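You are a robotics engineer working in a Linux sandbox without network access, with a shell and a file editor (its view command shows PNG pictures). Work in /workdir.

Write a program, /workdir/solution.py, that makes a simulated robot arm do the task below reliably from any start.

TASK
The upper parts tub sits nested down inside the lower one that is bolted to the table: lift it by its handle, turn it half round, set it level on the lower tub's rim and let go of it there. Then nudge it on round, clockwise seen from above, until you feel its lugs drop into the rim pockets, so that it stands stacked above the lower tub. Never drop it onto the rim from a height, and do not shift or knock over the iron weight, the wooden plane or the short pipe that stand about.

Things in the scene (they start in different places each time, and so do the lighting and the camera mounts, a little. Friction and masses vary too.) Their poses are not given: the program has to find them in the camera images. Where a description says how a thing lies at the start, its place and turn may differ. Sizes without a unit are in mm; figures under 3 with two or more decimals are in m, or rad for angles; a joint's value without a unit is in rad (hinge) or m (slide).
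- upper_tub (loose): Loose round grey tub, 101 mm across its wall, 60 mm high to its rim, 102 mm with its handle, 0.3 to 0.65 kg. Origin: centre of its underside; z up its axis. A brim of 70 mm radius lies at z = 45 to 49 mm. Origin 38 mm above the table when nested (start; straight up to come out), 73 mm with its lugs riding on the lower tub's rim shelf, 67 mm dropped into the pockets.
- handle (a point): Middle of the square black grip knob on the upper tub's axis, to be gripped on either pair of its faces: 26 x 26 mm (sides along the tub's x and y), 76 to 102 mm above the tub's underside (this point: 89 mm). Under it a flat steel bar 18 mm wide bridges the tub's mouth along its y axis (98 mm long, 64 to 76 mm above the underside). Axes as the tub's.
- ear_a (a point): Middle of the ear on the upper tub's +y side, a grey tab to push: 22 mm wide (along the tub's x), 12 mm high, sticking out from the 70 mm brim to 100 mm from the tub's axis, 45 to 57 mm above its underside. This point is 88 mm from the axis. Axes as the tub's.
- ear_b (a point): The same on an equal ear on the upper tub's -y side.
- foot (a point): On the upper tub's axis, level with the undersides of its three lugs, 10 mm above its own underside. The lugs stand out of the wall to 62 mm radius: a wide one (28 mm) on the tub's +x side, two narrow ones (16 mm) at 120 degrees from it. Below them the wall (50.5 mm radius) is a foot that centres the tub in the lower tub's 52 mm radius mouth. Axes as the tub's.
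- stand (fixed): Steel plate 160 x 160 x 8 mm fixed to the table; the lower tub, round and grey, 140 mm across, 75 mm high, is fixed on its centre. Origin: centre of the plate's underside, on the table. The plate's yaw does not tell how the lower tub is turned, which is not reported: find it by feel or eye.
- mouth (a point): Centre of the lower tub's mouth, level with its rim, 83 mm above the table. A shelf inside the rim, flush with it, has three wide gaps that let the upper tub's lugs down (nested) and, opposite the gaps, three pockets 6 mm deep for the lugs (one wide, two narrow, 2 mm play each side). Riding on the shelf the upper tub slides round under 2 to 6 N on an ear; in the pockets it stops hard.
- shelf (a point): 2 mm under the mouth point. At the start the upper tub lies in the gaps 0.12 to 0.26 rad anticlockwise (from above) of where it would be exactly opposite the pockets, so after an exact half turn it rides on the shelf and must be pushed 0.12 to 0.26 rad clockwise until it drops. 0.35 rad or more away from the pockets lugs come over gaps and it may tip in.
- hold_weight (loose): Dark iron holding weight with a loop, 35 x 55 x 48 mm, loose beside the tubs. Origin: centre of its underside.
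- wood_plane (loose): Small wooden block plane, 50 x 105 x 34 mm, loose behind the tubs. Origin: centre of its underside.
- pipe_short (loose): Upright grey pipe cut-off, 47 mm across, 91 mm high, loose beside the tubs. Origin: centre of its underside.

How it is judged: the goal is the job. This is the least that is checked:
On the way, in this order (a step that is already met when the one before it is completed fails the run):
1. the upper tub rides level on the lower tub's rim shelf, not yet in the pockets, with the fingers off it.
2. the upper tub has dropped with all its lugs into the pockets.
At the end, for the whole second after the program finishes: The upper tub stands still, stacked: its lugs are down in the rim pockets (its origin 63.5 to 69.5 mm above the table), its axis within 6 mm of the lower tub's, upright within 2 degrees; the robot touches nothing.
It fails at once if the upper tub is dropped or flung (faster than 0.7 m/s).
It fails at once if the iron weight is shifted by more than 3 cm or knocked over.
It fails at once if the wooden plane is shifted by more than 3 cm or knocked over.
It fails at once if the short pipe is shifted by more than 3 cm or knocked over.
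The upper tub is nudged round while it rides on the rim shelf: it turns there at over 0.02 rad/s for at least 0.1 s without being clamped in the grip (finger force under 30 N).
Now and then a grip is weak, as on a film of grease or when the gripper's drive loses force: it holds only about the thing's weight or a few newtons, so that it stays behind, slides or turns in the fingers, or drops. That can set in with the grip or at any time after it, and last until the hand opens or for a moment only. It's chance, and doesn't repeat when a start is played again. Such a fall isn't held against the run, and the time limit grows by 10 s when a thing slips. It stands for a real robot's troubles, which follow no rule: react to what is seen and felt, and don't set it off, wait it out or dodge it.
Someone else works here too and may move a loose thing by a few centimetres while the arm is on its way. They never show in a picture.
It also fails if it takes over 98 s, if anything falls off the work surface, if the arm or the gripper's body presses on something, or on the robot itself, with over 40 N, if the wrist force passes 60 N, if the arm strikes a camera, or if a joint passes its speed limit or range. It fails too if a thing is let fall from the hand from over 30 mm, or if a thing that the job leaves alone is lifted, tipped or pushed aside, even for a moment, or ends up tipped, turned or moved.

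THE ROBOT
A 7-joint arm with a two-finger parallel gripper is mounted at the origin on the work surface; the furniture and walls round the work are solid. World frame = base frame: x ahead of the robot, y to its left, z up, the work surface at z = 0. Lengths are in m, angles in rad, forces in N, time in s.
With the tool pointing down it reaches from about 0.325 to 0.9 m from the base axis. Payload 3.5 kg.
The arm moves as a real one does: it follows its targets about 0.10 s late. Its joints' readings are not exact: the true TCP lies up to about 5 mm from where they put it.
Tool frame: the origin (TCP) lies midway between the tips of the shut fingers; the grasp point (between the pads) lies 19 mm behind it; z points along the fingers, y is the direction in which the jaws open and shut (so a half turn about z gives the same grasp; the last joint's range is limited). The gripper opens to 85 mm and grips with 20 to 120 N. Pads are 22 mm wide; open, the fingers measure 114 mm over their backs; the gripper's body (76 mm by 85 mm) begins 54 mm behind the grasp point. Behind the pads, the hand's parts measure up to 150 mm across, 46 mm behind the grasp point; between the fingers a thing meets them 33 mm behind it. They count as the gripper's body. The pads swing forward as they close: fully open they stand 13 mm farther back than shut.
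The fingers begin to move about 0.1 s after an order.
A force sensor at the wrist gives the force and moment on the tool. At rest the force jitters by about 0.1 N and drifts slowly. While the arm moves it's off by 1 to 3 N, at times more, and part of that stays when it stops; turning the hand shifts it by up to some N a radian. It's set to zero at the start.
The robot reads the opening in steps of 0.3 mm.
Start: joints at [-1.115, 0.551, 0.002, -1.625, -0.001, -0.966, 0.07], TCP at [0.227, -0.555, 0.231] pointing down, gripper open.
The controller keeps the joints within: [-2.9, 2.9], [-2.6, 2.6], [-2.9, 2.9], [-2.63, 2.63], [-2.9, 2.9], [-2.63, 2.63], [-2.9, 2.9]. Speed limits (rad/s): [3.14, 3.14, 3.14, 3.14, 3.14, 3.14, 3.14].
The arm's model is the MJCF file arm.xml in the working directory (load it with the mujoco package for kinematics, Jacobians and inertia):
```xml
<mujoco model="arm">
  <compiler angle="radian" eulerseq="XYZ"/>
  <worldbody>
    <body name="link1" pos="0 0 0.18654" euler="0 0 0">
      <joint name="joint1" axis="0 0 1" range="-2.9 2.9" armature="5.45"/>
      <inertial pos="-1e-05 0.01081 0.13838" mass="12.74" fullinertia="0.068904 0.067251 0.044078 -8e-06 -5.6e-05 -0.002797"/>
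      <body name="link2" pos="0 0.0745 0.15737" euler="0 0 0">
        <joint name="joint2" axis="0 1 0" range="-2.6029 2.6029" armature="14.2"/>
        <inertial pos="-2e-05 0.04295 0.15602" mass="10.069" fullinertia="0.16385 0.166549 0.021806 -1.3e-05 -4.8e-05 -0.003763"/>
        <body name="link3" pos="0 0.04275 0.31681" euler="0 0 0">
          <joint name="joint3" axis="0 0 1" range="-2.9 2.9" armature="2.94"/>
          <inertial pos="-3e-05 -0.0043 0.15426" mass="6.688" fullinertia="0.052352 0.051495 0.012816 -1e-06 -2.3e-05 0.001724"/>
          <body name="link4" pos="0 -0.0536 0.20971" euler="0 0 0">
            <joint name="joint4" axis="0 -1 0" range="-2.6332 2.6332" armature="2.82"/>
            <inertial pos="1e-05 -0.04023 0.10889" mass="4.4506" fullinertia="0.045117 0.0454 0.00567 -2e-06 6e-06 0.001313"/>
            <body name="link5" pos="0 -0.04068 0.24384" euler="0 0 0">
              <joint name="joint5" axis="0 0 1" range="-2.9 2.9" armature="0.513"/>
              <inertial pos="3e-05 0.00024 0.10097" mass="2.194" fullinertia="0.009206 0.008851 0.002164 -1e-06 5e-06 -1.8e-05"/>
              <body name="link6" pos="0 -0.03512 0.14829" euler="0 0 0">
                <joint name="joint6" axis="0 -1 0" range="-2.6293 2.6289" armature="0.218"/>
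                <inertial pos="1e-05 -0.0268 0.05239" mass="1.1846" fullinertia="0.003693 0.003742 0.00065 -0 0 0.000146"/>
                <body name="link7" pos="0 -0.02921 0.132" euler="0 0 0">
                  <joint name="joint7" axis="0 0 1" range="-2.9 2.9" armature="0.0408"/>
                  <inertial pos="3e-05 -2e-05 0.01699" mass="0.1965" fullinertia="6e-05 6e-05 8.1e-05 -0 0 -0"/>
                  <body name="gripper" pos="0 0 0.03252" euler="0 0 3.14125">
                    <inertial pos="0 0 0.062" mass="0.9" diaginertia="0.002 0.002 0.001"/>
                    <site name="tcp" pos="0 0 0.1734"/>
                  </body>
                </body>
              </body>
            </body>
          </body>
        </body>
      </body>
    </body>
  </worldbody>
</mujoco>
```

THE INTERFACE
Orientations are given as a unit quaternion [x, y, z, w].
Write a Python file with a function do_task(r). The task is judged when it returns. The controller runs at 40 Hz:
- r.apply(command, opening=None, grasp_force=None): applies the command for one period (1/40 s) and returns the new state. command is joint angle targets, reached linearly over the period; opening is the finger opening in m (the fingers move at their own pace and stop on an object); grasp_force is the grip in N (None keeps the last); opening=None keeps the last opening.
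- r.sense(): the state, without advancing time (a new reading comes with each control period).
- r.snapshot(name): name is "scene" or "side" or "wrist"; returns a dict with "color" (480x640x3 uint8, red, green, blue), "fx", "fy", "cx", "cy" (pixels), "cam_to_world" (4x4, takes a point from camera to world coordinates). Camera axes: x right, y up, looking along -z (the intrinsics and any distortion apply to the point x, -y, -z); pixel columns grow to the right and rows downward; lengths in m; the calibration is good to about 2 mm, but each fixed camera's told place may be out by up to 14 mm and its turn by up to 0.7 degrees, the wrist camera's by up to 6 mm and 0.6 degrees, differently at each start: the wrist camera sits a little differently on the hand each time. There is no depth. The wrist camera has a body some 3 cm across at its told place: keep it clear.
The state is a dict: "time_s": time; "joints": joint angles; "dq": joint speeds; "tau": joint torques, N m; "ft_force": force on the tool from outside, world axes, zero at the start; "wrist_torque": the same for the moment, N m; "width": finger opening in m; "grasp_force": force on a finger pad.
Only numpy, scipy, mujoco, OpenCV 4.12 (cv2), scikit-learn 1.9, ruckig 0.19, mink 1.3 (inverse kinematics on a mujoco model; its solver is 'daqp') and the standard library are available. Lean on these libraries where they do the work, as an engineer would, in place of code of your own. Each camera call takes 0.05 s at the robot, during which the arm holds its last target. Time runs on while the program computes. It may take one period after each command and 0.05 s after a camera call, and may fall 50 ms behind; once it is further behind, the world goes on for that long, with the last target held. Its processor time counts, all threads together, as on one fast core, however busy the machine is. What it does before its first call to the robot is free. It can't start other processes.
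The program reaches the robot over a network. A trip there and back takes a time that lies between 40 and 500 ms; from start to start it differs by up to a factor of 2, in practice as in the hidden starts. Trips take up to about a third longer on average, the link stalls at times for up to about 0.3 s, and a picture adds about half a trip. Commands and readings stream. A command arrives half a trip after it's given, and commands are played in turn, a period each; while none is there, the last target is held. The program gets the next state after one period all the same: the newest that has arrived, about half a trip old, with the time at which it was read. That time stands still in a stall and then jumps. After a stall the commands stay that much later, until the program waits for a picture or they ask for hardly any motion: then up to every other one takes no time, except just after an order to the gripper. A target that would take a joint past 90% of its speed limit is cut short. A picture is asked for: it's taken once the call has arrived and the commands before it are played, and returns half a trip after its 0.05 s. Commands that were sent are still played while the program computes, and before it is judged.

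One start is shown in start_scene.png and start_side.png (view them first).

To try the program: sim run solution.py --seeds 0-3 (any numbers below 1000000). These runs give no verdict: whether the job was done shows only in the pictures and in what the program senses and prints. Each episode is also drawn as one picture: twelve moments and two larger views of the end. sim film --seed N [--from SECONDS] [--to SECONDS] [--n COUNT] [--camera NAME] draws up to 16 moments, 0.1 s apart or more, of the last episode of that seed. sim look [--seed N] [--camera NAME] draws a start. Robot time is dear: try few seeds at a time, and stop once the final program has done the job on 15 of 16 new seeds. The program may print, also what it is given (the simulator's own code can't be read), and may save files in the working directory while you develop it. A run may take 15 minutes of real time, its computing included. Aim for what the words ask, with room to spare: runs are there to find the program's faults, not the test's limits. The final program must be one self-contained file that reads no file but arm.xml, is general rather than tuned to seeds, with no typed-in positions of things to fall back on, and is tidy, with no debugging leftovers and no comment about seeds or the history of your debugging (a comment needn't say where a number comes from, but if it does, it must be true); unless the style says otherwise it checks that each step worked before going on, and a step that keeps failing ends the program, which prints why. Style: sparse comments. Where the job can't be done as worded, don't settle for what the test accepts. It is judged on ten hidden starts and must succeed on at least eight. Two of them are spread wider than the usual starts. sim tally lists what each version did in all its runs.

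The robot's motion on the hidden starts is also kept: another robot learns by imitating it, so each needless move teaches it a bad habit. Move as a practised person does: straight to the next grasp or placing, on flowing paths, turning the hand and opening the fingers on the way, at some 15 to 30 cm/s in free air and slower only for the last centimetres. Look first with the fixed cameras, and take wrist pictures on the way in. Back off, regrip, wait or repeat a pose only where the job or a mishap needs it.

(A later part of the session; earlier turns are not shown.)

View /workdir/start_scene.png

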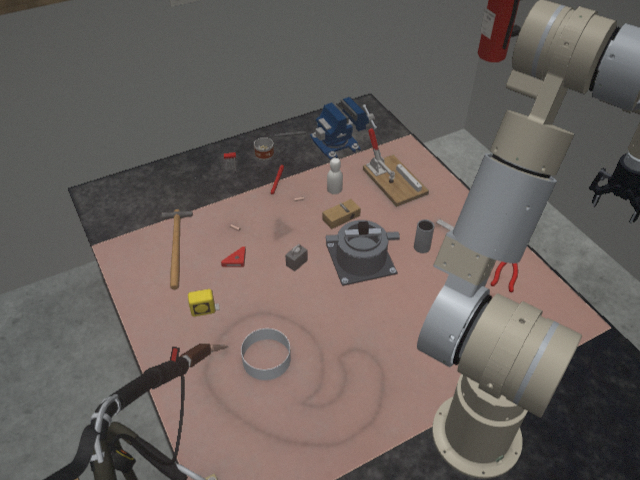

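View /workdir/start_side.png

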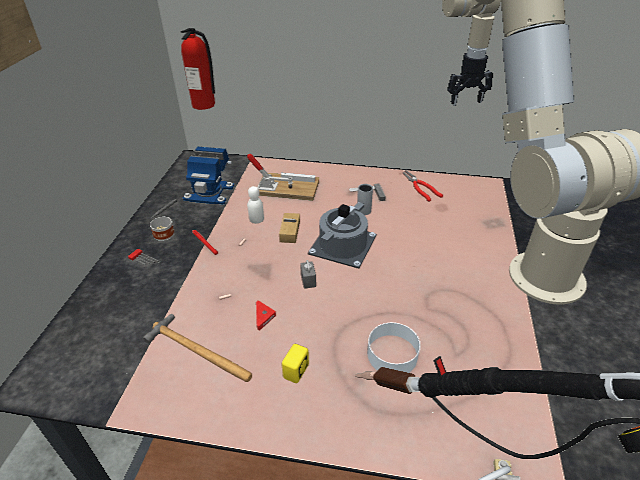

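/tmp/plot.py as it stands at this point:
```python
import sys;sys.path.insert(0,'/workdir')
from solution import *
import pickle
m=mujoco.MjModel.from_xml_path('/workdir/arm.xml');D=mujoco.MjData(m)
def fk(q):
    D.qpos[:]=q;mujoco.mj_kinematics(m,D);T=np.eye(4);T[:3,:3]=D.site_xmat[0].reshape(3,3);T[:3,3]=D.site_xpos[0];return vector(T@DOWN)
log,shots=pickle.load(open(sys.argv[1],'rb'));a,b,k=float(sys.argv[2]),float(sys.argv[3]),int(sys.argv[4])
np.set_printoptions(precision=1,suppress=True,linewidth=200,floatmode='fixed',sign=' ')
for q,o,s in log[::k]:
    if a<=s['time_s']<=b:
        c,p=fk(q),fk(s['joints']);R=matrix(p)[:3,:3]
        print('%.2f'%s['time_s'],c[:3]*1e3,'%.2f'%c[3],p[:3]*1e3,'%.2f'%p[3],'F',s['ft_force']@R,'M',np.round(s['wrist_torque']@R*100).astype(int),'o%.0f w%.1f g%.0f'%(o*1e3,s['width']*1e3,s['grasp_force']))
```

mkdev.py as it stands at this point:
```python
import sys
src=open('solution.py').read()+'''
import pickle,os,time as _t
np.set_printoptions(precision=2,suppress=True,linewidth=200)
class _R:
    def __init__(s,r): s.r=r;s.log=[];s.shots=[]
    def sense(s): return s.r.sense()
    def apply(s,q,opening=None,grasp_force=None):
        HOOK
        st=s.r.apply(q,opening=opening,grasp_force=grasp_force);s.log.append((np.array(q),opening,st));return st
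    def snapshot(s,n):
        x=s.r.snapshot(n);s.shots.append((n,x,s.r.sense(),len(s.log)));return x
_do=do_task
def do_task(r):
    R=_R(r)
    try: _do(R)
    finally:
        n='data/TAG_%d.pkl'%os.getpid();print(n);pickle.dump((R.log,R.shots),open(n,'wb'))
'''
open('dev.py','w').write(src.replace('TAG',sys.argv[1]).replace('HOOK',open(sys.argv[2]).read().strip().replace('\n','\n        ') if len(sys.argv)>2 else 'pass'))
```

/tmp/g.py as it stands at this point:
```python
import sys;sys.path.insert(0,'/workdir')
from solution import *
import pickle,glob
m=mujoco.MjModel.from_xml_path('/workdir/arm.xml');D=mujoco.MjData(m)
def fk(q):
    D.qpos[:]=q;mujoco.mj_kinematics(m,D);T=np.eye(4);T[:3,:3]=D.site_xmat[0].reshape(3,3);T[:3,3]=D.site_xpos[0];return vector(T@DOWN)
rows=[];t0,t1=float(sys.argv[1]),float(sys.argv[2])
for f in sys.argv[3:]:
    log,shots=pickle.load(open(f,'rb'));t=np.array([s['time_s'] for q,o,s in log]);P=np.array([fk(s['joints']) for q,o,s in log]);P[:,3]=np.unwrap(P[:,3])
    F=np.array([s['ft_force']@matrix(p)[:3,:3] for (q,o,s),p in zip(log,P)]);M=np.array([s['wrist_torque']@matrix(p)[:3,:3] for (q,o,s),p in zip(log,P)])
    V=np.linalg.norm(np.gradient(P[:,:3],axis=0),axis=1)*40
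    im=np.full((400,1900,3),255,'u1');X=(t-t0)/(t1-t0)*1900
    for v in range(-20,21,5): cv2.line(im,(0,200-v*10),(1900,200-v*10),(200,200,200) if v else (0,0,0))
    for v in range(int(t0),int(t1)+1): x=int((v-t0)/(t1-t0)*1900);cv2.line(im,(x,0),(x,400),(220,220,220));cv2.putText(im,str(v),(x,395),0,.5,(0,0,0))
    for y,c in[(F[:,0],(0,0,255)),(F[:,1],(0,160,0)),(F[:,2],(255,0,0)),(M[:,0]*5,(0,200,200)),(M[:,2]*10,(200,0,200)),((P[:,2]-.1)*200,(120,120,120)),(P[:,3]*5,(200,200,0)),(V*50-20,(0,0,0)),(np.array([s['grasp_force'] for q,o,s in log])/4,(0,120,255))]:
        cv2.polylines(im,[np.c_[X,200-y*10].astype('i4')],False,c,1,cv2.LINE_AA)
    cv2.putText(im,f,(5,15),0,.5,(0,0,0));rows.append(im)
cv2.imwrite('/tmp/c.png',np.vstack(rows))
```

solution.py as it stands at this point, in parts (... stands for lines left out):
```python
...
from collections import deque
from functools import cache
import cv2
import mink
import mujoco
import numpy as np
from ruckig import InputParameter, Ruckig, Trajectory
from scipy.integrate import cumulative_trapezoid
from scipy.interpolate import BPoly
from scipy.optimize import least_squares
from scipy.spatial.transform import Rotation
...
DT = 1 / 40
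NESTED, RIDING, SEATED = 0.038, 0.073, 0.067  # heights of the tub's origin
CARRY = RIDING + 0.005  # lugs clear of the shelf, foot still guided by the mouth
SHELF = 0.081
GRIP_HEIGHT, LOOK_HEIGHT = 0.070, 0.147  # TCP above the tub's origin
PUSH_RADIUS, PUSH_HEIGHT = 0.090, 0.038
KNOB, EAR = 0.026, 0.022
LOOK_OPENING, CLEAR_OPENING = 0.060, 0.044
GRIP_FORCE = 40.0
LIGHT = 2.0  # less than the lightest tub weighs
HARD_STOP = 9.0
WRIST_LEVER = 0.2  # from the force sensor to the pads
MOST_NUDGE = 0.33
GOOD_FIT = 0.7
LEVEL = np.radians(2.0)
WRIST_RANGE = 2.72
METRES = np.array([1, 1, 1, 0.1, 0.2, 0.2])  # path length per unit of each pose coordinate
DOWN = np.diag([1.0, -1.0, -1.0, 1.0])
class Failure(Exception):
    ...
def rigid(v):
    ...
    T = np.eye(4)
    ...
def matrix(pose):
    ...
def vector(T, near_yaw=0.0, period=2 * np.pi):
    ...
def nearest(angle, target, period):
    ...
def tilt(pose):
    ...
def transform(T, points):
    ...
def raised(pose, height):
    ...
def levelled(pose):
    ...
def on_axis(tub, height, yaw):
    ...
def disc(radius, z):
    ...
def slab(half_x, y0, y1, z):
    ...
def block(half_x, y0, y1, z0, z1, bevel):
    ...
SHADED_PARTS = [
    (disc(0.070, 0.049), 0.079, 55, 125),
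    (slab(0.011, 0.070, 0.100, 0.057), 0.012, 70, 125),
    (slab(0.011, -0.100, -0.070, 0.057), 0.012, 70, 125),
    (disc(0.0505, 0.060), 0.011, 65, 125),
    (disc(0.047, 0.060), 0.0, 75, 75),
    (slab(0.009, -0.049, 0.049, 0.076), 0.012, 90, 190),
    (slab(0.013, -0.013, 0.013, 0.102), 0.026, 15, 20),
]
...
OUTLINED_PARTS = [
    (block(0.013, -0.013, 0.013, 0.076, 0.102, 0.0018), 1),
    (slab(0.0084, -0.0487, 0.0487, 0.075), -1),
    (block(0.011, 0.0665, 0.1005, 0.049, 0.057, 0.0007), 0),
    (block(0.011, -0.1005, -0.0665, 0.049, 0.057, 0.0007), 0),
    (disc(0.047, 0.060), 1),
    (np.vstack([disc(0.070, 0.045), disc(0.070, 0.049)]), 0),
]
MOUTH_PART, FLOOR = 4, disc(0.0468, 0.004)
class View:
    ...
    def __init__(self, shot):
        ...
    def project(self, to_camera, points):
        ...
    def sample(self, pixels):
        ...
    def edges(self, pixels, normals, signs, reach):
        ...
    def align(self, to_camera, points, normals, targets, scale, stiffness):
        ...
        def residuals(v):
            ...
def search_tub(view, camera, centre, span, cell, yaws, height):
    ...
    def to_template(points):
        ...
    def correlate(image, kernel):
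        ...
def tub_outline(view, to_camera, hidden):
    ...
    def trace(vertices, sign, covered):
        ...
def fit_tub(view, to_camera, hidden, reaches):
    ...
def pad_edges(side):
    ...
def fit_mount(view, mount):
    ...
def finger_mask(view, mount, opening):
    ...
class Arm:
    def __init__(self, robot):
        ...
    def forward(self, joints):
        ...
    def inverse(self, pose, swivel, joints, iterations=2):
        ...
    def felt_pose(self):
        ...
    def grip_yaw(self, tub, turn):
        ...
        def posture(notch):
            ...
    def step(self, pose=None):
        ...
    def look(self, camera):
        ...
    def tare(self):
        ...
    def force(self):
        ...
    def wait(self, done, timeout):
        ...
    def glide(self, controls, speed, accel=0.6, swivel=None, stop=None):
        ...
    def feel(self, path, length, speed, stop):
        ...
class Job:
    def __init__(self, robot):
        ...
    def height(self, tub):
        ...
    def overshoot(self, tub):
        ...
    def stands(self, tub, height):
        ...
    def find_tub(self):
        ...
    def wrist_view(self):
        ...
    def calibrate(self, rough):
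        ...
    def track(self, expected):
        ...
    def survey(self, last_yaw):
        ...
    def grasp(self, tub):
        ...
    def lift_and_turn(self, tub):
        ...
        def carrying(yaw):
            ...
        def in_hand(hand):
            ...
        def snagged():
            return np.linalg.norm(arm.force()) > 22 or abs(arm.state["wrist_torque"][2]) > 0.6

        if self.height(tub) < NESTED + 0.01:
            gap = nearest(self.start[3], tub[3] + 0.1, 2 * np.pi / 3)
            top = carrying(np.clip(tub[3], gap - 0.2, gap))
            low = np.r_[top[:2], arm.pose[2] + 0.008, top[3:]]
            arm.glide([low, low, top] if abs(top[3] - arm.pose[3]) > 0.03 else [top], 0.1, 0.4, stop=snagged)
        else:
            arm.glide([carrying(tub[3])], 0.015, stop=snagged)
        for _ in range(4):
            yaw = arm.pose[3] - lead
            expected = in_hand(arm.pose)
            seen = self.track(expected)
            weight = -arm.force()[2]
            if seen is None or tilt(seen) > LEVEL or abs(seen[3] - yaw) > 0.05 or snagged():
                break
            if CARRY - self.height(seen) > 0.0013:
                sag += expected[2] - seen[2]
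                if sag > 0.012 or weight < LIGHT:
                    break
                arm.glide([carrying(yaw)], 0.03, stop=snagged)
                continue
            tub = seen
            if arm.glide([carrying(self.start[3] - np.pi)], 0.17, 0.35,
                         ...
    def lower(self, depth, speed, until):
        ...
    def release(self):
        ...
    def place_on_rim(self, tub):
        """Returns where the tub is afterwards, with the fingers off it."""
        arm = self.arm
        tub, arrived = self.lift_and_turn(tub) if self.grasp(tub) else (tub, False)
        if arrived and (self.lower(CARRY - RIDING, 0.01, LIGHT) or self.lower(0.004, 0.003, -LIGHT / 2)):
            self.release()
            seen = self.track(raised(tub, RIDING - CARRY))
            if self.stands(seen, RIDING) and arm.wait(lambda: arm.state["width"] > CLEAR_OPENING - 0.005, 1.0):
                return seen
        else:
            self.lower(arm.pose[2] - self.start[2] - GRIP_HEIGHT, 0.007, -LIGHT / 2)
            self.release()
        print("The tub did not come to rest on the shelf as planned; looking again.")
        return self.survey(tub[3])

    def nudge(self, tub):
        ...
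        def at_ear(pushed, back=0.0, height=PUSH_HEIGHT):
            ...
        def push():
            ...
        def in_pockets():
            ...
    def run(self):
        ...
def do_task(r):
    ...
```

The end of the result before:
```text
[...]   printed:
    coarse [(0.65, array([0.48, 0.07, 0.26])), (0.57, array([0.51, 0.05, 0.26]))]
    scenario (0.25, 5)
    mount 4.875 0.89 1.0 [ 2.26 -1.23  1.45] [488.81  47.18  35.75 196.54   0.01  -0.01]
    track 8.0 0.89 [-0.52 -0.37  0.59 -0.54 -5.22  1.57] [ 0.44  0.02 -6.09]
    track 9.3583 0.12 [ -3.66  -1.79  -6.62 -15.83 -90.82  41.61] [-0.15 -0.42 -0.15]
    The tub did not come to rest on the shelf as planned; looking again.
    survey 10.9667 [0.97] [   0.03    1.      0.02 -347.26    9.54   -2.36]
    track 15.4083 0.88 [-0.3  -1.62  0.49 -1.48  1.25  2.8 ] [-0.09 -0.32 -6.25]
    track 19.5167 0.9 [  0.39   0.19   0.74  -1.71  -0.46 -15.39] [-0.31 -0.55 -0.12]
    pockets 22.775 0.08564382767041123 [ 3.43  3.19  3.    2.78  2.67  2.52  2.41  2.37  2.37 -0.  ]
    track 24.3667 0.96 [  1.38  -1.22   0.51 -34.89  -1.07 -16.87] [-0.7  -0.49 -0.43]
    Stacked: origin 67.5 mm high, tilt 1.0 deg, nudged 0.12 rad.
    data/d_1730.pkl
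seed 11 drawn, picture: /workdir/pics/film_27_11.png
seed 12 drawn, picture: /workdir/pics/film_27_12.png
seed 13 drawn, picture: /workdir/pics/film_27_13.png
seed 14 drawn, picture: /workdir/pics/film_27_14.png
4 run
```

```bash
cd /workdir; python /tmp/plot.py data/d_1725.pkl 8.9 10 1; python - <<'E'
import pickle,numpy as np
log,shots=pickle.load(open('/workdir/data/d_1725.pkl','rb'))
for q,o,s in log[-22:]: print(s['time_s'],round(q[6],2),s['joints'][6].round(2),s['dq'][6].round(2),s['tau'][6].round(2))
E
sim film --seed 11 --from 9.0 --to 9.8 --n 8 --camera wrist
```

```text
8.90 [475.4  -9.4 146.3] 0.09 [475.3  -9.4 146.2] 0.74 F [ 1.0 -0.3 -3.1] M [ 0 -2  1] o0 w25.6 g40
8.93 [475.4  -9.4 146.3] 0.05 [475.3  -9.4 146.2] 0.70 F [ 0.5 -0.5 -2.4] M [ 0 -1 -1] o0 w25.6 g40
8.95 [475.4  -9.4 146.3] 0.01 [475.4  -9.4 146.2] 0.67 F [ 0.4 -0.1 -3.0] M [ 0 -2 -1] o0 w25.6 g40
8.97 [475.4  -9.4 146.3] -0.04 [475.3  -9.4 146.2] 0.63 F [ 0.6 -0.1 -3.6] M [ 0 -1  0] o0 w25.6 g40
8.99 [475.4  -9.4 146.3] -0.08 [475.4  -9.4 146.2] 0.60 F [ 0.9 -0.5 -3.2] M [ 0 -2  0] o0 w25.6 g40
9.02 [475.4  -9.4 146.3] -0.12 [475.3  -9.4 146.2] 0.56 F [ 0.1 -0.6 -3.4] M [ 1 -2  0] o0 w25.6 g40
9.04 [475.4  -9.4 146.3] -0.16 [475.3  -9.4 146.2] 0.52 F [ 0.2 -0.1 -2.9] M [ 1  0 -1] o0 w25.6 g40
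9.07 [475.4  -9.4 146.3] -0.21 [475.3  -9.4 146.2] 0.47 F [ 0.6  0.0 -2.9] M [ 0 -2  0] o0 w25.6 g40
9.07 [475.4  -9.4 146.3] -0.25 [475.3  -9.4 146.2] 0.47 F [ 0.6  0.0 -2.9] M [ 0 -2  0] o27 w25.6 g40
9.09 [475.4  -9.4 146.3] -0.29 [475.4  -9.4 146.2] 0.43 F [ 0.5 -0.0 -3.2] M [ 0 -1  1] o27 w25.6 g40
9.12 [475.4  -9.4 146.3] -0.33 [475.4  -9.4 146.2] 0.39 F [ 0.2 -0.8 -3.2] M [ 1 -2  0] o27 w25.6 g40
9.14 [475.4  -9.4 146.3] -0.38 [475.3  -9.4 146.2] 0.35 F [ 0.8 -0.3 -3.2] M [ 0 -1  0] o27 w25.6 g40
9.20 [475.4  -9.4 146.3] -0.42 [475.3  -9.4 146.2] 0.25 F [ 1.0 -0.8 -2.6] M [ 1 -2 -1] o27 w25.6 g40
9.22 [475.4  -9.4 146.3] -0.46 [475.4  -9.4 146.2] 0.21 F [ 0.9 -0.4 -2.6] M [ 1 -2  0] o27 w25.6 g40
9.25 [475.4  -9.4 146.3] -0.50 [475.3  -9.4 146.2] 0.16 F [ 0.3 -0.5 -3.5] M [ 0 -1  1] o27 w25.6 g40
9.28 [475.4  -9.4 146.3] -0.55 [475.4  -9.4 146.2] 0.11 F [ 1.0  0.2 -3.2] M [ 0 -2  0] o27 w25.6 g40
9.31 [475.4  -9.4 146.3] -0.59 [475.4  -9.4 146.2] 0.06 F [ 0.5  0.8 -3.1] M [ 1 -2  0] o27 w25.6 g40
9.33 [475.4  -9.4 146.3] -0.63 [475.3  -9.4 146.2] 0.02 F [ 0.9  0.9 -3.5] M [ 1 -1  0] o27 w25.6 g40
9.35 [475.4  -9.4 146.3] -0.67 [475.3  -9.4 146.2] -0.01 F [ 0.6  0.7 -3.7] M [ 2 -3  0] o27 w25.6 g40
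9.38 [475.4  -9.4 146.3] -0.72 [475.3  -9.4 146.2] -0.05 F [ 0.3  0.6 -3.7] M [ 1 -2  0] o27 w25.6 g40
9.40 [475.4  -9.4 146.3] -0.76 [475.3  -9.4 146.2] -0.09 F [ 0.7  0.6 -3.7] M [ 2 -2  0] o27 w25.6 g40
9.43 [475.4  -9.4 146.3] -0.80 [475.4  -9.4 146.2] -0.13 F [ 0.2  0.6 -3.5] M [ 1 -2 -1] o27 w25.6 g40
9.45 [475.4  -9.4 146.3] -0.84 [475.3  -9.4 146.2] -0.18 F [ 0.8  0.5 -3.0] M [ 1 -1  0] o27 w25.6 g40
9.47 [475.4  -9.4 146.3] -0.89 [475.3  -9.4 146.2] -0.22 F [ 0.8  0.4 -4.2] M [ 1 -1  0] o27 w25.6 g40
9.50 [475.4  -9.4 146.3] -0.93 [475.4  -9.4 146.3] -0.26 F [ 0.7  0.2 -0.9] M [ 0  4  0] o27 w26.8 g0
9.52 [475.4  -9.4 146.3] -0.97 [475.6  -9.4 146.4] -0.29 F [ 1.2  0.5 -0.7] M [ 1 -2 -1] o27 w27.1 g0
9.52 [475.4  -9.4 146.3] -1.01 [475.6  -9.4 146.4] -0.29 F [ 1.2  0.5 -0.7] M [ 1 -2 -1] o27 w27.1 g0
9.52 [475.4  -9.4 146.3] -1.06 [475.6  -9.4 146.4] -0.29 F [ 1.2  0.5 -0.7] M [ 1 -2 -1] o27 w27.1 g0
9.54 [475.4  -9.4 146.3] -1.10 [475.5  -9.2 146.4] -0.33 F [-0.8  1.8 -1.7] M [ 36  21   3] o27 w27.1 g1
9.57 [475.4  -9.4 146.3] -1.14 [475.7  -9.2 146.5] -0.37 F [ 1.1 -0.3  0.1] M [-17 -19  38] o27 w27.1 g11
9.0667 0.32 -0.41 1.67 0.14
9.0917 0.36 -0.37 1.68 0.15
9.1167 0.4 -0.32 1.68 0.15
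9.1417 0.44 -0.28 1.69 0.16
9.2 0.49 -0.18 1.69 0.14
9.225 0.53 -0.14 1.69 0.15
9.25 0.57 -0.1 1.69 0.11
9.2833 0.61 -0.04 1.69 0.15
9.3083 0.66 0.0 1.69 0.15
9.3333 0.7 0.04 1.69 0.17
9.35 0.74 0.07 1.69 0.12
9.375 0.78 0.12 1.69 0.12
9.4 0.83 0.16 1.69 0.15
9.425 0.87 0.2 1.69 0.16
9.45 0.91 0.24 1.69 0.15
9.475 0.95 0.29 1.69 0.18
9.5 1.0 0.33 1.7 0.12
9.5167 1.04 0.36 1.7 0.13
9.5167 1.08 0.36 1.7 0.13
9.5167 1.12 0.36 1.7 0.13
9.5417 1.17 0.4 1.72 0.19
9.5667 1.21 0.44 1.52 0.45
picture: /workdir/pics/part_1_11.png
```

View /workdir/pics/part_1_11.png

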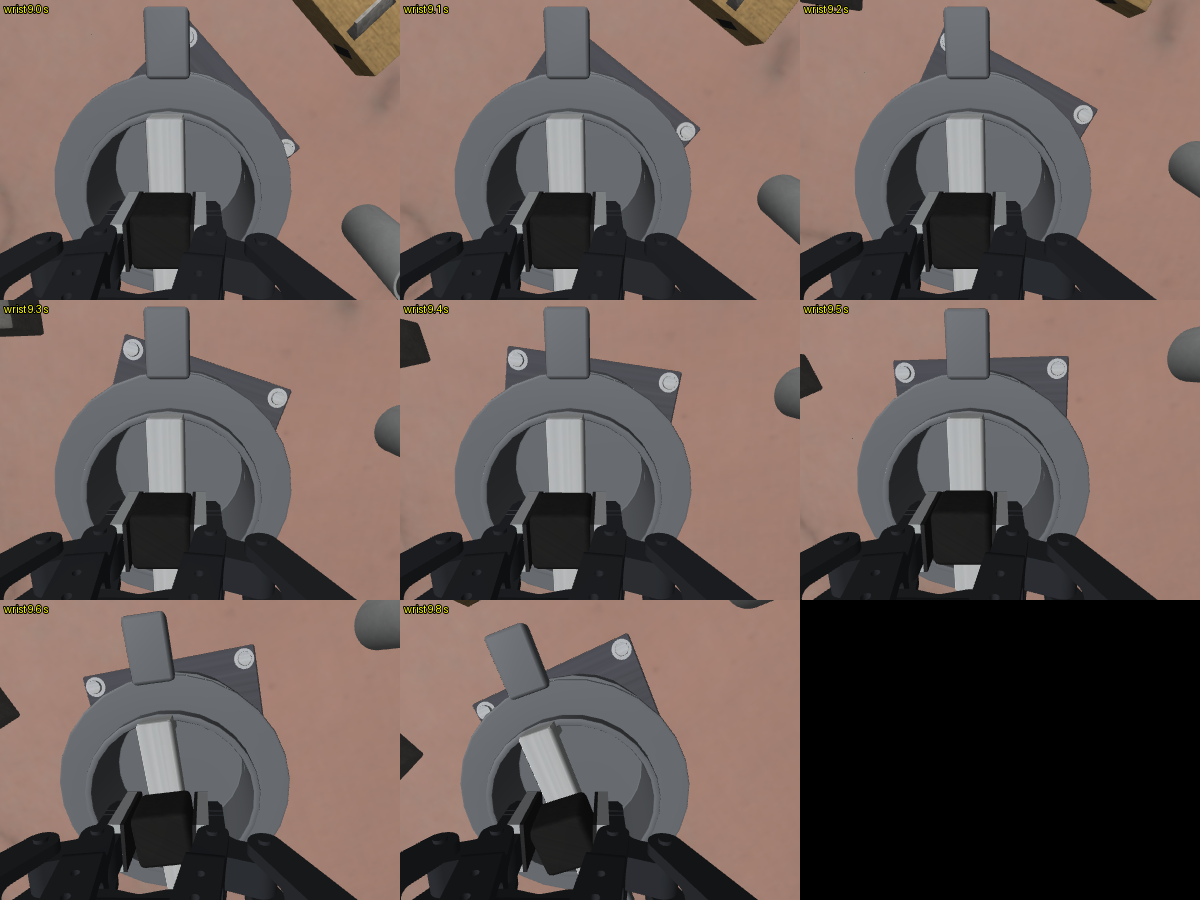

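```bash
cd /workdir; python - <<'E'
s=open('solution.py').read()
def rep(a,b):
    global s
    assert a in s,a
    s=s.replace(a,b)
rep("GRIP_FORCE = 40.0","GRIP_FORCE = 25.0  # light, so that a snagged tub cannot wind the wrist up far")
rep("np.pi)], 0.17, 0.35,","np.pi)], 0.12, 0.4,")
rep('''[2]) > 0.6''','''[2]) > 0.35''')
rep('''        else:
            self.lower(arm.pose[2]''','''        else:
            unwound = np.r_[arm.pose[:3], arm.felt_pose()[3], arm.pose[4:]]
            arm.glide([unwound], 0.08)
            self.lower(arm.pose[2]''')
open('solution.py','w').write(s)
E
rmdir data/tk*; sed -i 's/s.sc=\[.*\]\[k%12\]/s.sc=[(1.35,999),(1.3,4),(1.15,999),(2.3,4)][k%4]/' hook.txt; python mkdev.py e hook.txt; sim run dev.py --seeds 11; sim run dev.py --seeds 15-17
```

```text
seed 11: ran (35.52 s, 1.1 s of it while the program computed)
  peaks (forces smoothed over 0.04 s; joint_speed as a share of its limit): {'wrist_N': 7.51, 'joint_speed': 0.46}
  printed:
    coarse [(0.58, array([ 0.46, -0.01, -0.52])), (0.54, array([ 0.49, -0.01, -0.26]))]
    scenario (1.35, 999)
    mount 4.725 0.93 1.0 [ 4.46  0.05 -1.77] [ 475.47   -9.36   36.25 -446.28    0.01   -0.01]
    track 7.85 0.94 [ 0.1   0.15  0.14 -1.74  4.08  2.04] [-0.03 -0.04 -3.51]
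    track 9.975 0.94 [  0.96   0.05  -4.36 140.55  -1.53  -4.17] [-0.23 -0.78  2.17]
    The tub did not come to rest on the shelf as planned; looking again.
    survey 11.7833 [0.96] [    1.36     0.38    35.18 -1599.41    -0.04    -3.92]
    track 14.775 0.93 [-1.05  0.49 -0.79 -3.99 -5.26  3.68] [-0.33 -0.39 -1.28]
    track 16.0833 0.88 [-0.88  1.02 -4.22 63.19 -4.9   2.44] [-1.03 -0.33 -3.7 ]
    The tub did not come to rest on the shelf as planned; looking again.
    survey 22.4333 [0.94] [    1.44     1.33    -0.7  -2067.3      2.24    -4.67]
    track 25.9083 0.93 [-0.05 -0.16  0.82 -5.64 -2.08  1.02] [-2.05 -2.71 -4.32]
    track 28.5667 0.93 [ 0.15 -0.66  0.37 -2.39 -5.35 -8.72] [-1.35  0.89  0.17]
    pockets 32.45 0.15023201688007193 [1.81 1.71 1.78 1.75 1.81 1.83 1.77 1.76 1.77 0.01]
    track 34.025 0.98 [ -1.12  -0.81   0.06 -45.64  -3.9   -8.63] [-1.01  0.18  0.18]
    Stacked: origin 67.1 mm high, tilt 0.5 deg, nudged 0.20 rad.
    data/e_1883.pkl
seed 11 drawn, picture: /workdir/pics/film_28_11.png
1 run
seed 15: ran (28.22 s, 0.82 s of it while the program computed)
  peaks (forces smoothed over 0.04 s; joint_speed as a share of its limit): {'wrist_N': 9.05, 'joint_speed': 0.46}
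  printed:
    coarse [(0.6, array([ 0.48, -0.01, -0.26])), (0.58, array([ 0.49,  0.01, -0.26]))]
    scenario (2.3, 4)
    mount 4.8 0.85 1.0 [-2.42  5.4   3.6 ] [ 499.62  -10.56   35.13 -285.84   -0.01   -0.02]
    track 8.2 0.84 [-0.83  0.01  0.76 -3.31 -2.26  9.88] [-0.11 -0.05 -3.06]
    track 11.8 0.16 [  5.09  -1.   -14.76  20.56   5.97 -38.33] [1.53 0.47 0.02]
    The tub did not come to rest on the shelf as planned; looking again.
    survey 13.65 [0.9] [    2.04     0.06     0.21 -2411.34    -0.73   -12.73]
    track 18.1667 0.8 [-0.17  1.73  1.04 -7.99 10.3  -6.47] [-1.63 -0.63 -3.65]
    track 20.875 0.85 [  1.31   0.67   1.55  -3.58   3.   -15.16] [ 0.14 -0.38  0.26]
    pockets 25.1167 0.1738033930194729 [ 1.39  1.44  1.35  1.35  1.32  1.26  1.27  1.17  0.99 -0.02]
    track 26.7 0.92 [ -2.42  -0.56   0.72 -67.55  -8.46  -9.1 ] [ 0.26 -0.52  0.18]
    Stacked: origin 67.7 mm high, tilt 0.7 deg, nudged 0.24 rad.
    data/e_1914.pkl
seed 16: ran (32.42 s, 0.62 s of it while the program computed)
  peaks (forces smoothed over 0.04 s; joint_speed as a share of its limit): {'wrist_N': 25.17, 'joint_speed': 0.75}
  printed:
    coarse [(0.56, array([0.62, 0.1 , 0.  ])), (0.62, array([0.65, 0.07, 0.  ]))]
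    scenario (1.3, 4)
    mount 5.2583 0.95 1.0 [2.52 1.71 3.36] [635.91  80.67  36.41 100.17   0.03  -0.01]
    track 8.5083 0.92 [-0.93 -0.09 -0.48 -1.17 -1.18  4.32] [-0.35  0.1  -5.67]
    track 11.225 0.91 [  0.55   0.17  -4.44  72.66  -0.63 -10.4 ] [ 0.31 -1.69 -5.24]
    The tub did not come to rest on the shelf as planned; looking again.
    survey 18.6833 [0.89] [    0.99     0.85    -0.23 -2171.14     5.89    -8.94]
    track 22.2083 0.86 [  0.48   0.4    0.57  -0.6    2.3  -16.32] [-0.21 -0.83 -5.51]
    track 25.1917 0.91 [  0.79   0.11   0.89  -2.31  -2.29 -10.73] [-1.16 -0.36 -0.25]
    pockets 29.3667 0.16973996772829758 [2.68 2.71 2.67 2.62 2.62 2.59 2.62 2.54 2.44 0.32]
    track 30.9833 0.97 [ -0.76  -0.97   0.66 -52.74  -1.83 -11.42] [-1.16 -0.49  0.01]
    Stacked: origin 67.7 mm high, tilt 0.7 deg, nudged 0.22 rad.
    data/e_1911.pkl
seed 17: ran (24.33 s, 0.68 s of it while the program computed)
  peaks (forces smoothed over 0.04 s; joint_speed as a share of its limit): {'wrist_N': 7.7, 'joint_speed': 0.6}
  printed:
    coarse [(0.72, array([ 0.57, -0.02,  0.  ])), (0.71, array([ 0.56, -0.04,  0.  ]))]
    scenario (1.15, 999)
    mount 4.625 0.95 1.0 [-3.81  1.84  4.22] [564.6  -33.13  36.35 -23.32  -0.02  -0.04]
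    track 7.5667 0.91 [-0.24 -0.83  0.39 -2.67 -3.45  4.22] [ 0.07 -0.04 -5.62]
    track 9.775 0.84 [  1.5   -0.12  -4.21 139.63   2.67  -4.49] [-0.08  3.12  4.07]
    The tub did not come to rest on the shelf as planned; looking again.
    survey 11.5667 [0.96] [    2.34     0.4     35.18 -1678.74     4.35    -8.7 ]
    track 14.2833 0.93 [-1.79  0.65 -0.54 -2.06  3.39 -2.02] [-0.5  -0.63 -5.03]
    track 17.4667 0.93 [  0.08   0.15   0.73  -3.02   0.18 -12.05] [ 0.73  0.77 -0.04]
    pockets 21.3 0.143662575491053 [ 1.95  2.03  2.05  2.05  2.05  2.06  2.02  1.88  1.55 -0.04]
    track 22.8 0.96 [ -1.6   -0.9    0.71 -59.56  -4.94 -12.36] [0.85 0.61 0.2 ]
    Stacked: origin 67.7 mm high, tilt 0.8 deg, nudged 0.20 rad.
    data/e_1912.pkl
seed 15 drawn, picture: /workdir/pics/film_31_15.png
seed 16 drawn, picture: /workdir/pics/film_31_16.png
seed 17 drawn, picture: /workdir/pics/film_31_17.png
3 run
```

```bash
cd /workdir; python /tmp/plot.py data/e_1883.pkl 13 17.2 2; python /tmp/g.py 6 24 data/e_*
```

View /tmp/c.png

```text
13.02 [476.8  -9.0 145.4] -0.47 [477.0  -9.1 188.8] -0.49 F [ 0.8 -0.3  1.2] M [ 2 -1  1] o44 w43.9 g0
13.07 [476.8  -9.0 143.2] -0.47 [476.9  -9.1 180.2] -0.48 F [ 0.2 -0.2  0.7] M [ 2 -1  0] o44 w43.9 g0
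13.11 [476.8  -9.0 142.0] -0.47 [476.8  -9.1 175.1] -0.48 F [ 0.1 -0.4  0.9] M [ 1 -2  0] o44 w43.9 g0
13.11 [476.8  -9.0 141.5] -0.47 [476.8  -9.1 175.1] -0.48 F [ 0.1 -0.4  0.9] M [ 1 -2  0] o44 w43.9 g0
13.21 [476.8  -9.0 141.4] -0.47 [476.3  -9.1 161.2] -0.48 F [ 0.2 -0.2  0.6] M [ 1 -1  0] o44 w43.9 g0
13.26 [476.8  -9.0 141.4] -0.47 [476.3  -9.0 155.3] -0.48 F [ 0.2 -0.2  0.3] M [ 2 -1 -1] o0 w43.9 g0
13.32 [476.8  -9.0 141.4] -0.47 [476.1  -9.1 149.6] -0.48 F [ 0.7  0.3 -0.7] M [ 1 -2  0] o0 w43.9 g0
13.37 [476.8  -9.0 141.4] -0.47 [475.7  -9.1 146.4] -0.48 F [ 0.4  0.3 -1.0] M [ 1  0 -1] o0 w43.9 g0
13.41 [476.8  -9.0 141.4] -0.47 [475.8  -9.1 145.3] -0.48 F [ 0.1  0.2 -0.4] M [-1  2  0] o0 w43.9 g0
13.46 [476.8  -9.0 141.4] -0.47 [477.1  -9.0 144.9] -0.47 F [ 0.6  0.5  0.7] M [ 2 -3  1] o0 w43.9 g0
13.52 [476.8  -9.0 141.4] -0.47 [477.5  -8.9 143.4] -0.47 F [ 0.7  0.0  0.5] M [ 3 -2  0] o0 w43.9 g0
13.57 [476.8  -9.0 141.4] -0.47 [477.0  -9.0 142.2] -0.47 F [ 0.3 -0.2 -0.1] M [ 1  0  0] o0 w43.9 g0
13.62 [476.8  -9.0 141.4] -0.47 [476.9  -9.0 141.7] -0.47 F [ 0.2 -0.2  0.1] M [ 1  0  0] o0 w43.9 g0
13.67 [476.8  -9.0 141.4] -0.47 [477.0  -8.9 141.6] -0.47 F [ 0.3  0.0  0.0] M [ 3  0  0] o0 w43.9 g0
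13.72 [476.8  -9.0 141.4] -0.47 [477.1  -8.8 141.7] -0.47 F [ 0.5 -0.1  0.0] M [-1 -2 -1] o0 w38.2 g0
13.74 [476.8  -9.0 141.4] -0.47 [477.2  -8.8 141.7] -0.47 F [ 0.6 -0.1  0.0] M [ 0  0 -1] o0 w34.3 g0
13.79 [476.8  -9.0 141.4] -0.47 [477.0  -8.9 141.7] -0.47 F [ 0.2 -3.4  1.7] M [-41  -2   3] o0 w27.1 g0
13.88 [476.8  -9.0 141.4] -0.47 [476.9  -9.1 141.7] -0.47 F [ 0.4 -2.7  3.7] M [-54  -2   6] o0 w25.6 g29
13.93 [476.8  -9.0 141.6] -0.47 [476.9  -9.1 141.7] -0.47 F [ 0.4 -1.4  0.9] M [-21  -3   7] o0 w25.6 g29
13.97 [476.8  -9.0 142.2] -0.47 [476.9  -9.1 141.7] -0.47 F [ 0.5 -2.1  2.7] M [-41   1   5] o0 w25.6 g29
14.03 [476.8  -9.0 143.0] -0.47 [476.9  -9.1 141.7] -0.47 F [ 0.5 -1.8  1.7] M [-34  -3   6] o0 w25.6 g29
14.07 [476.8  -9.0 143.7] -0.47 [476.9  -9.1 141.7] -0.47 F [ 0.3 -1.9  3.0] M [-31   3   7] o0 w25.6 g29
14.10 [476.8  -9.0 144.5] -0.47 [476.9  -9.1 141.7] -0.47 F [ 0.2 -1.9  3.0] M [-30   2   6] o0 w25.6 g29
14.11 [476.8  -9.0 145.2] -0.47 [476.9  -9.1 141.7] -0.47 F [ 0.1 -1.8  3.1] M [-29   2   8] o0 w25.6 g29
14.16 [476.8  -9.0 145.9] -0.47 [476.9  -9.1 141.7] -0.47 F [ 0.0 -1.9  4.0] M [-28   5   8] o0 w25.6 g29
14.26 [476.8  -9.0 146.2] -0.47 [476.9  -9.1 141.7] -0.47 F [ 0.0 -1.8  4.7] M [-27   7   9] o0 w25.6 g29
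14.30 [476.8  -9.0 146.3] -0.47 [476.9  -9.1 141.7] -0.47 F [ 0.1 -1.9  4.6] M [-28   6   9] o0 w25.6 g29
14.82 [476.8  -9.0 146.3] -0.48 [476.7  -8.8 146.2] -0.48 F [ 0.4 -0.5 -1.1] M [-15  -1  -2] o0 w25.6 g25
14.88 [476.8  -9.0 146.3] -0.48 [476.7  -8.8 146.2] -0.48 F [ 0.4 -0.2 -1.0] M [-9  1 -2] o0 w25.6 g25
14.93 [476.8  -9.0 146.3] -0.49 [476.7  -8.7 146.2] -0.48 F [ 0.4 -0.3 -0.9] M [-10   0  -3] o0 w25.6 g25
14.97 [476.8  -9.0 146.3] -0.50 [476.7  -8.7 146.2] -0.47 F [ 0.5 -0.3 -1.2] M [-13   1  -2] o0 w25.6 g25
15.01 [476.8  -9.0 146.3] -0.53 [476.7  -8.7 146.2] -0.47 F [ 0.3 -0.4 -1.1] M [-12   2  -3] o0 w25.6 g25
15.06 [476.8  -9.0 146.3] -0.56 [476.7  -8.7 146.2] -0.47 F [ 0.2 -0.4 -1.2] M [-13   2  -3] o0 w25.6 g25
15.11 [476.8  -9.0 146.3] -0.61 [476.7  -8.7 146.2] -0.47 F [ 0.2 -0.3 -1.2] M [-12   3  -3] o0 w25.6 g25
15.11 [476.8  -9.0 146.3] -0.66 [476.7  -8.7 146.2] -0.47 F [ 0.2 -0.3 -1.2] M [-12   3  -3] o0 w25.6 g25
15.11 [476.8  -9.0 146.3] -0.72 [476.7  -8.7 146.2] -0.47 F [ 0.2 -0.3 -1.2] M [-12   3  -3] o0 w25.6 g25
15.11 [476.8  -9.0 146.3] -0.77 [476.7  -8.7 146.2] -0.47 F [ 0.2 -0.3 -1.2] M [-12   3  -3] o0 w25.6 g25
15.31 [476.8  -9.0 146.3] -0.83 [476.6  -8.6 146.3] -0.48 F [-1.1  0.7 -0.3] M [ 18  32  17] o0 w25.6 g25
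15.36 [476.8  -9.0 146.3] -0.89 [476.4  -8.4 146.3] -0.50 F [-2.7  1.2  0.8] M [ 32  55  24] o0 w25.6 g25
15.40 [476.8  -9.0 146.3] -0.93 [476.4  -8.4 146.3] -0.50 F [-3.0  1.2  1.3] M [ 41  69  26] o0 w25.6 g25
16.11 [476.8  -9.0 146.3] -0.94 [476.6  -9.0 146.3] -0.94 F [-0.0 -0.5 -3.4] M [-21   2   2] o0 w25.6 g25
16.16 [476.8  -9.0 146.3] -0.94 [476.6  -8.9 146.3] -0.94 F [ 0.1 -0.6 -3.4] M [-21   3   2] o0 w25.6 g25
16.22 [476.8  -9.0 146.1] -0.94 [476.6  -9.0 146.3] -0.94 F [ 0.1 -0.5 -3.4] M [-18   4   2] o0 w25.6 g25
16.26 [476.8  -9.0 145.7] -0.94 [476.6  -9.0 146.3] -0.94 F [ 0.1 -0.6 -3.5] M [-21   5   2] o0 w25.6 g25
16.31 [476.8  -9.0 145.4] -0.94 [476.6  -9.0 146.3] -0.94 F [-0.0 -0.5 -3.2] M [-20   7   2] o0 w25.6 g25
16.35 [476.8  -9.0 145.0] -0.94 [476.6  -9.0 146.3] -0.94 F [ 0.0 -0.5 -3.2] M [-21   8   3] o0 w25.6 g25
16.39 [476.8  -9.0 144.7] -0.94 [476.6  -9.0 146.3] -0.94 F [-0.1 -0.5 -3.3] M [-22   8   3] o0 w25.6 g25
16.46 [476.8  -9.0 144.3] -0.94 [476.7  -9.1 146.3] -0.94 F [-0.1 -0.7 -3.4] M [-22   8   3] o0 w25.6 g25
16.51 [476.8  -9.0 144.0] -0.94 [476.7  -9.1 146.3] -0.94 F [ 0.0 -0.9 -3.3] M [-23   8   3] o0 w25.6 g25
16.57 [476.8  -9.0 143.6] -0.94 [476.8  -9.1 146.2] -0.94 F [-0.1 -1.0 -3.0] M [-32  10   4] o0 w25.6 g25
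16.62 [476.8  -9.0 143.3] -0.94 [476.9  -9.2 146.1] -0.94 F [-0.2 -1.4 -2.5] M [-38   7   5] o0 w25.6 g25
16.66 [476.8  -9.0 142.9] -0.94 [477.0  -9.3 145.8] -0.94 F [ 0.1 -1.6 -2.1] M [-41   3   4] o0 w25.6 g25
16.71 [476.8  -9.0 142.6] -0.94 [477.1  -9.3 145.6] -0.94 F [ 0.0 -1.9 -1.7] M [-44   1   3] o0 w25.6 g25
16.72 [476.8  -9.0 142.2] -0.94 [477.1  -9.3 145.5] -0.94 F [ 0.0 -2.0 -1.7] M [-46   2   1] o0 w25.6 g25
16.77 [476.8  -9.0 141.9] -0.94 [477.1  -9.3 145.3] -0.94 F [ 0.2 -1.9 -1.7] M [-46  -1   0] o0 w25.6 g25
16.87 [476.8  -9.0 141.5] -0.94 [477.1  -9.3 144.5] -0.94 F [ 0.1 -1.5 -1.6] M [-43  -5  -1] o0 w25.6 g25
16.92 [476.8  -9.0 141.2] -0.94 [477.1  -9.3 144.1] -0.94 F [ 0.1 -1.6 -1.8] M [-39  -5  -1] o0 w25.6 g25
16.97 [476.8  -9.0 140.8] -0.94 [477.1  -9.3 143.7] -0.94 F [ 0.4 -1.4 -1.9] M [-38  -4   0] o0 w25.6 g25
16.98 [476.8  -9.0 140.5] -0.94 [477.0  -9.3 143.6] -0.94 F [ 0.4 -1.5 -2.1] M [-37  -3  -1] o0 w25.6 g25
17.03 [476.8  -9.0 140.1] -0.94 [477.0  -9.3 143.2] -0.94 F [ 0.4 -1.5 -2.1] M [-35  -4  -1] o0 w25.6 g25
17.07 [476.8  -9.0 139.8] -0.94 [477.0  -9.3 142.9] -0.94 F [ 0.3 -1.6 -2.0] M [-33  -5   0] o0 w25.6 g25
17.12 [476.8  -9.0 139.4] -0.94 [477.0  -9.3 142.5] -0.94 F [ 0.6 -1.5 -2.2] M [-33  -5  -1] o0 w25.6 g25
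```

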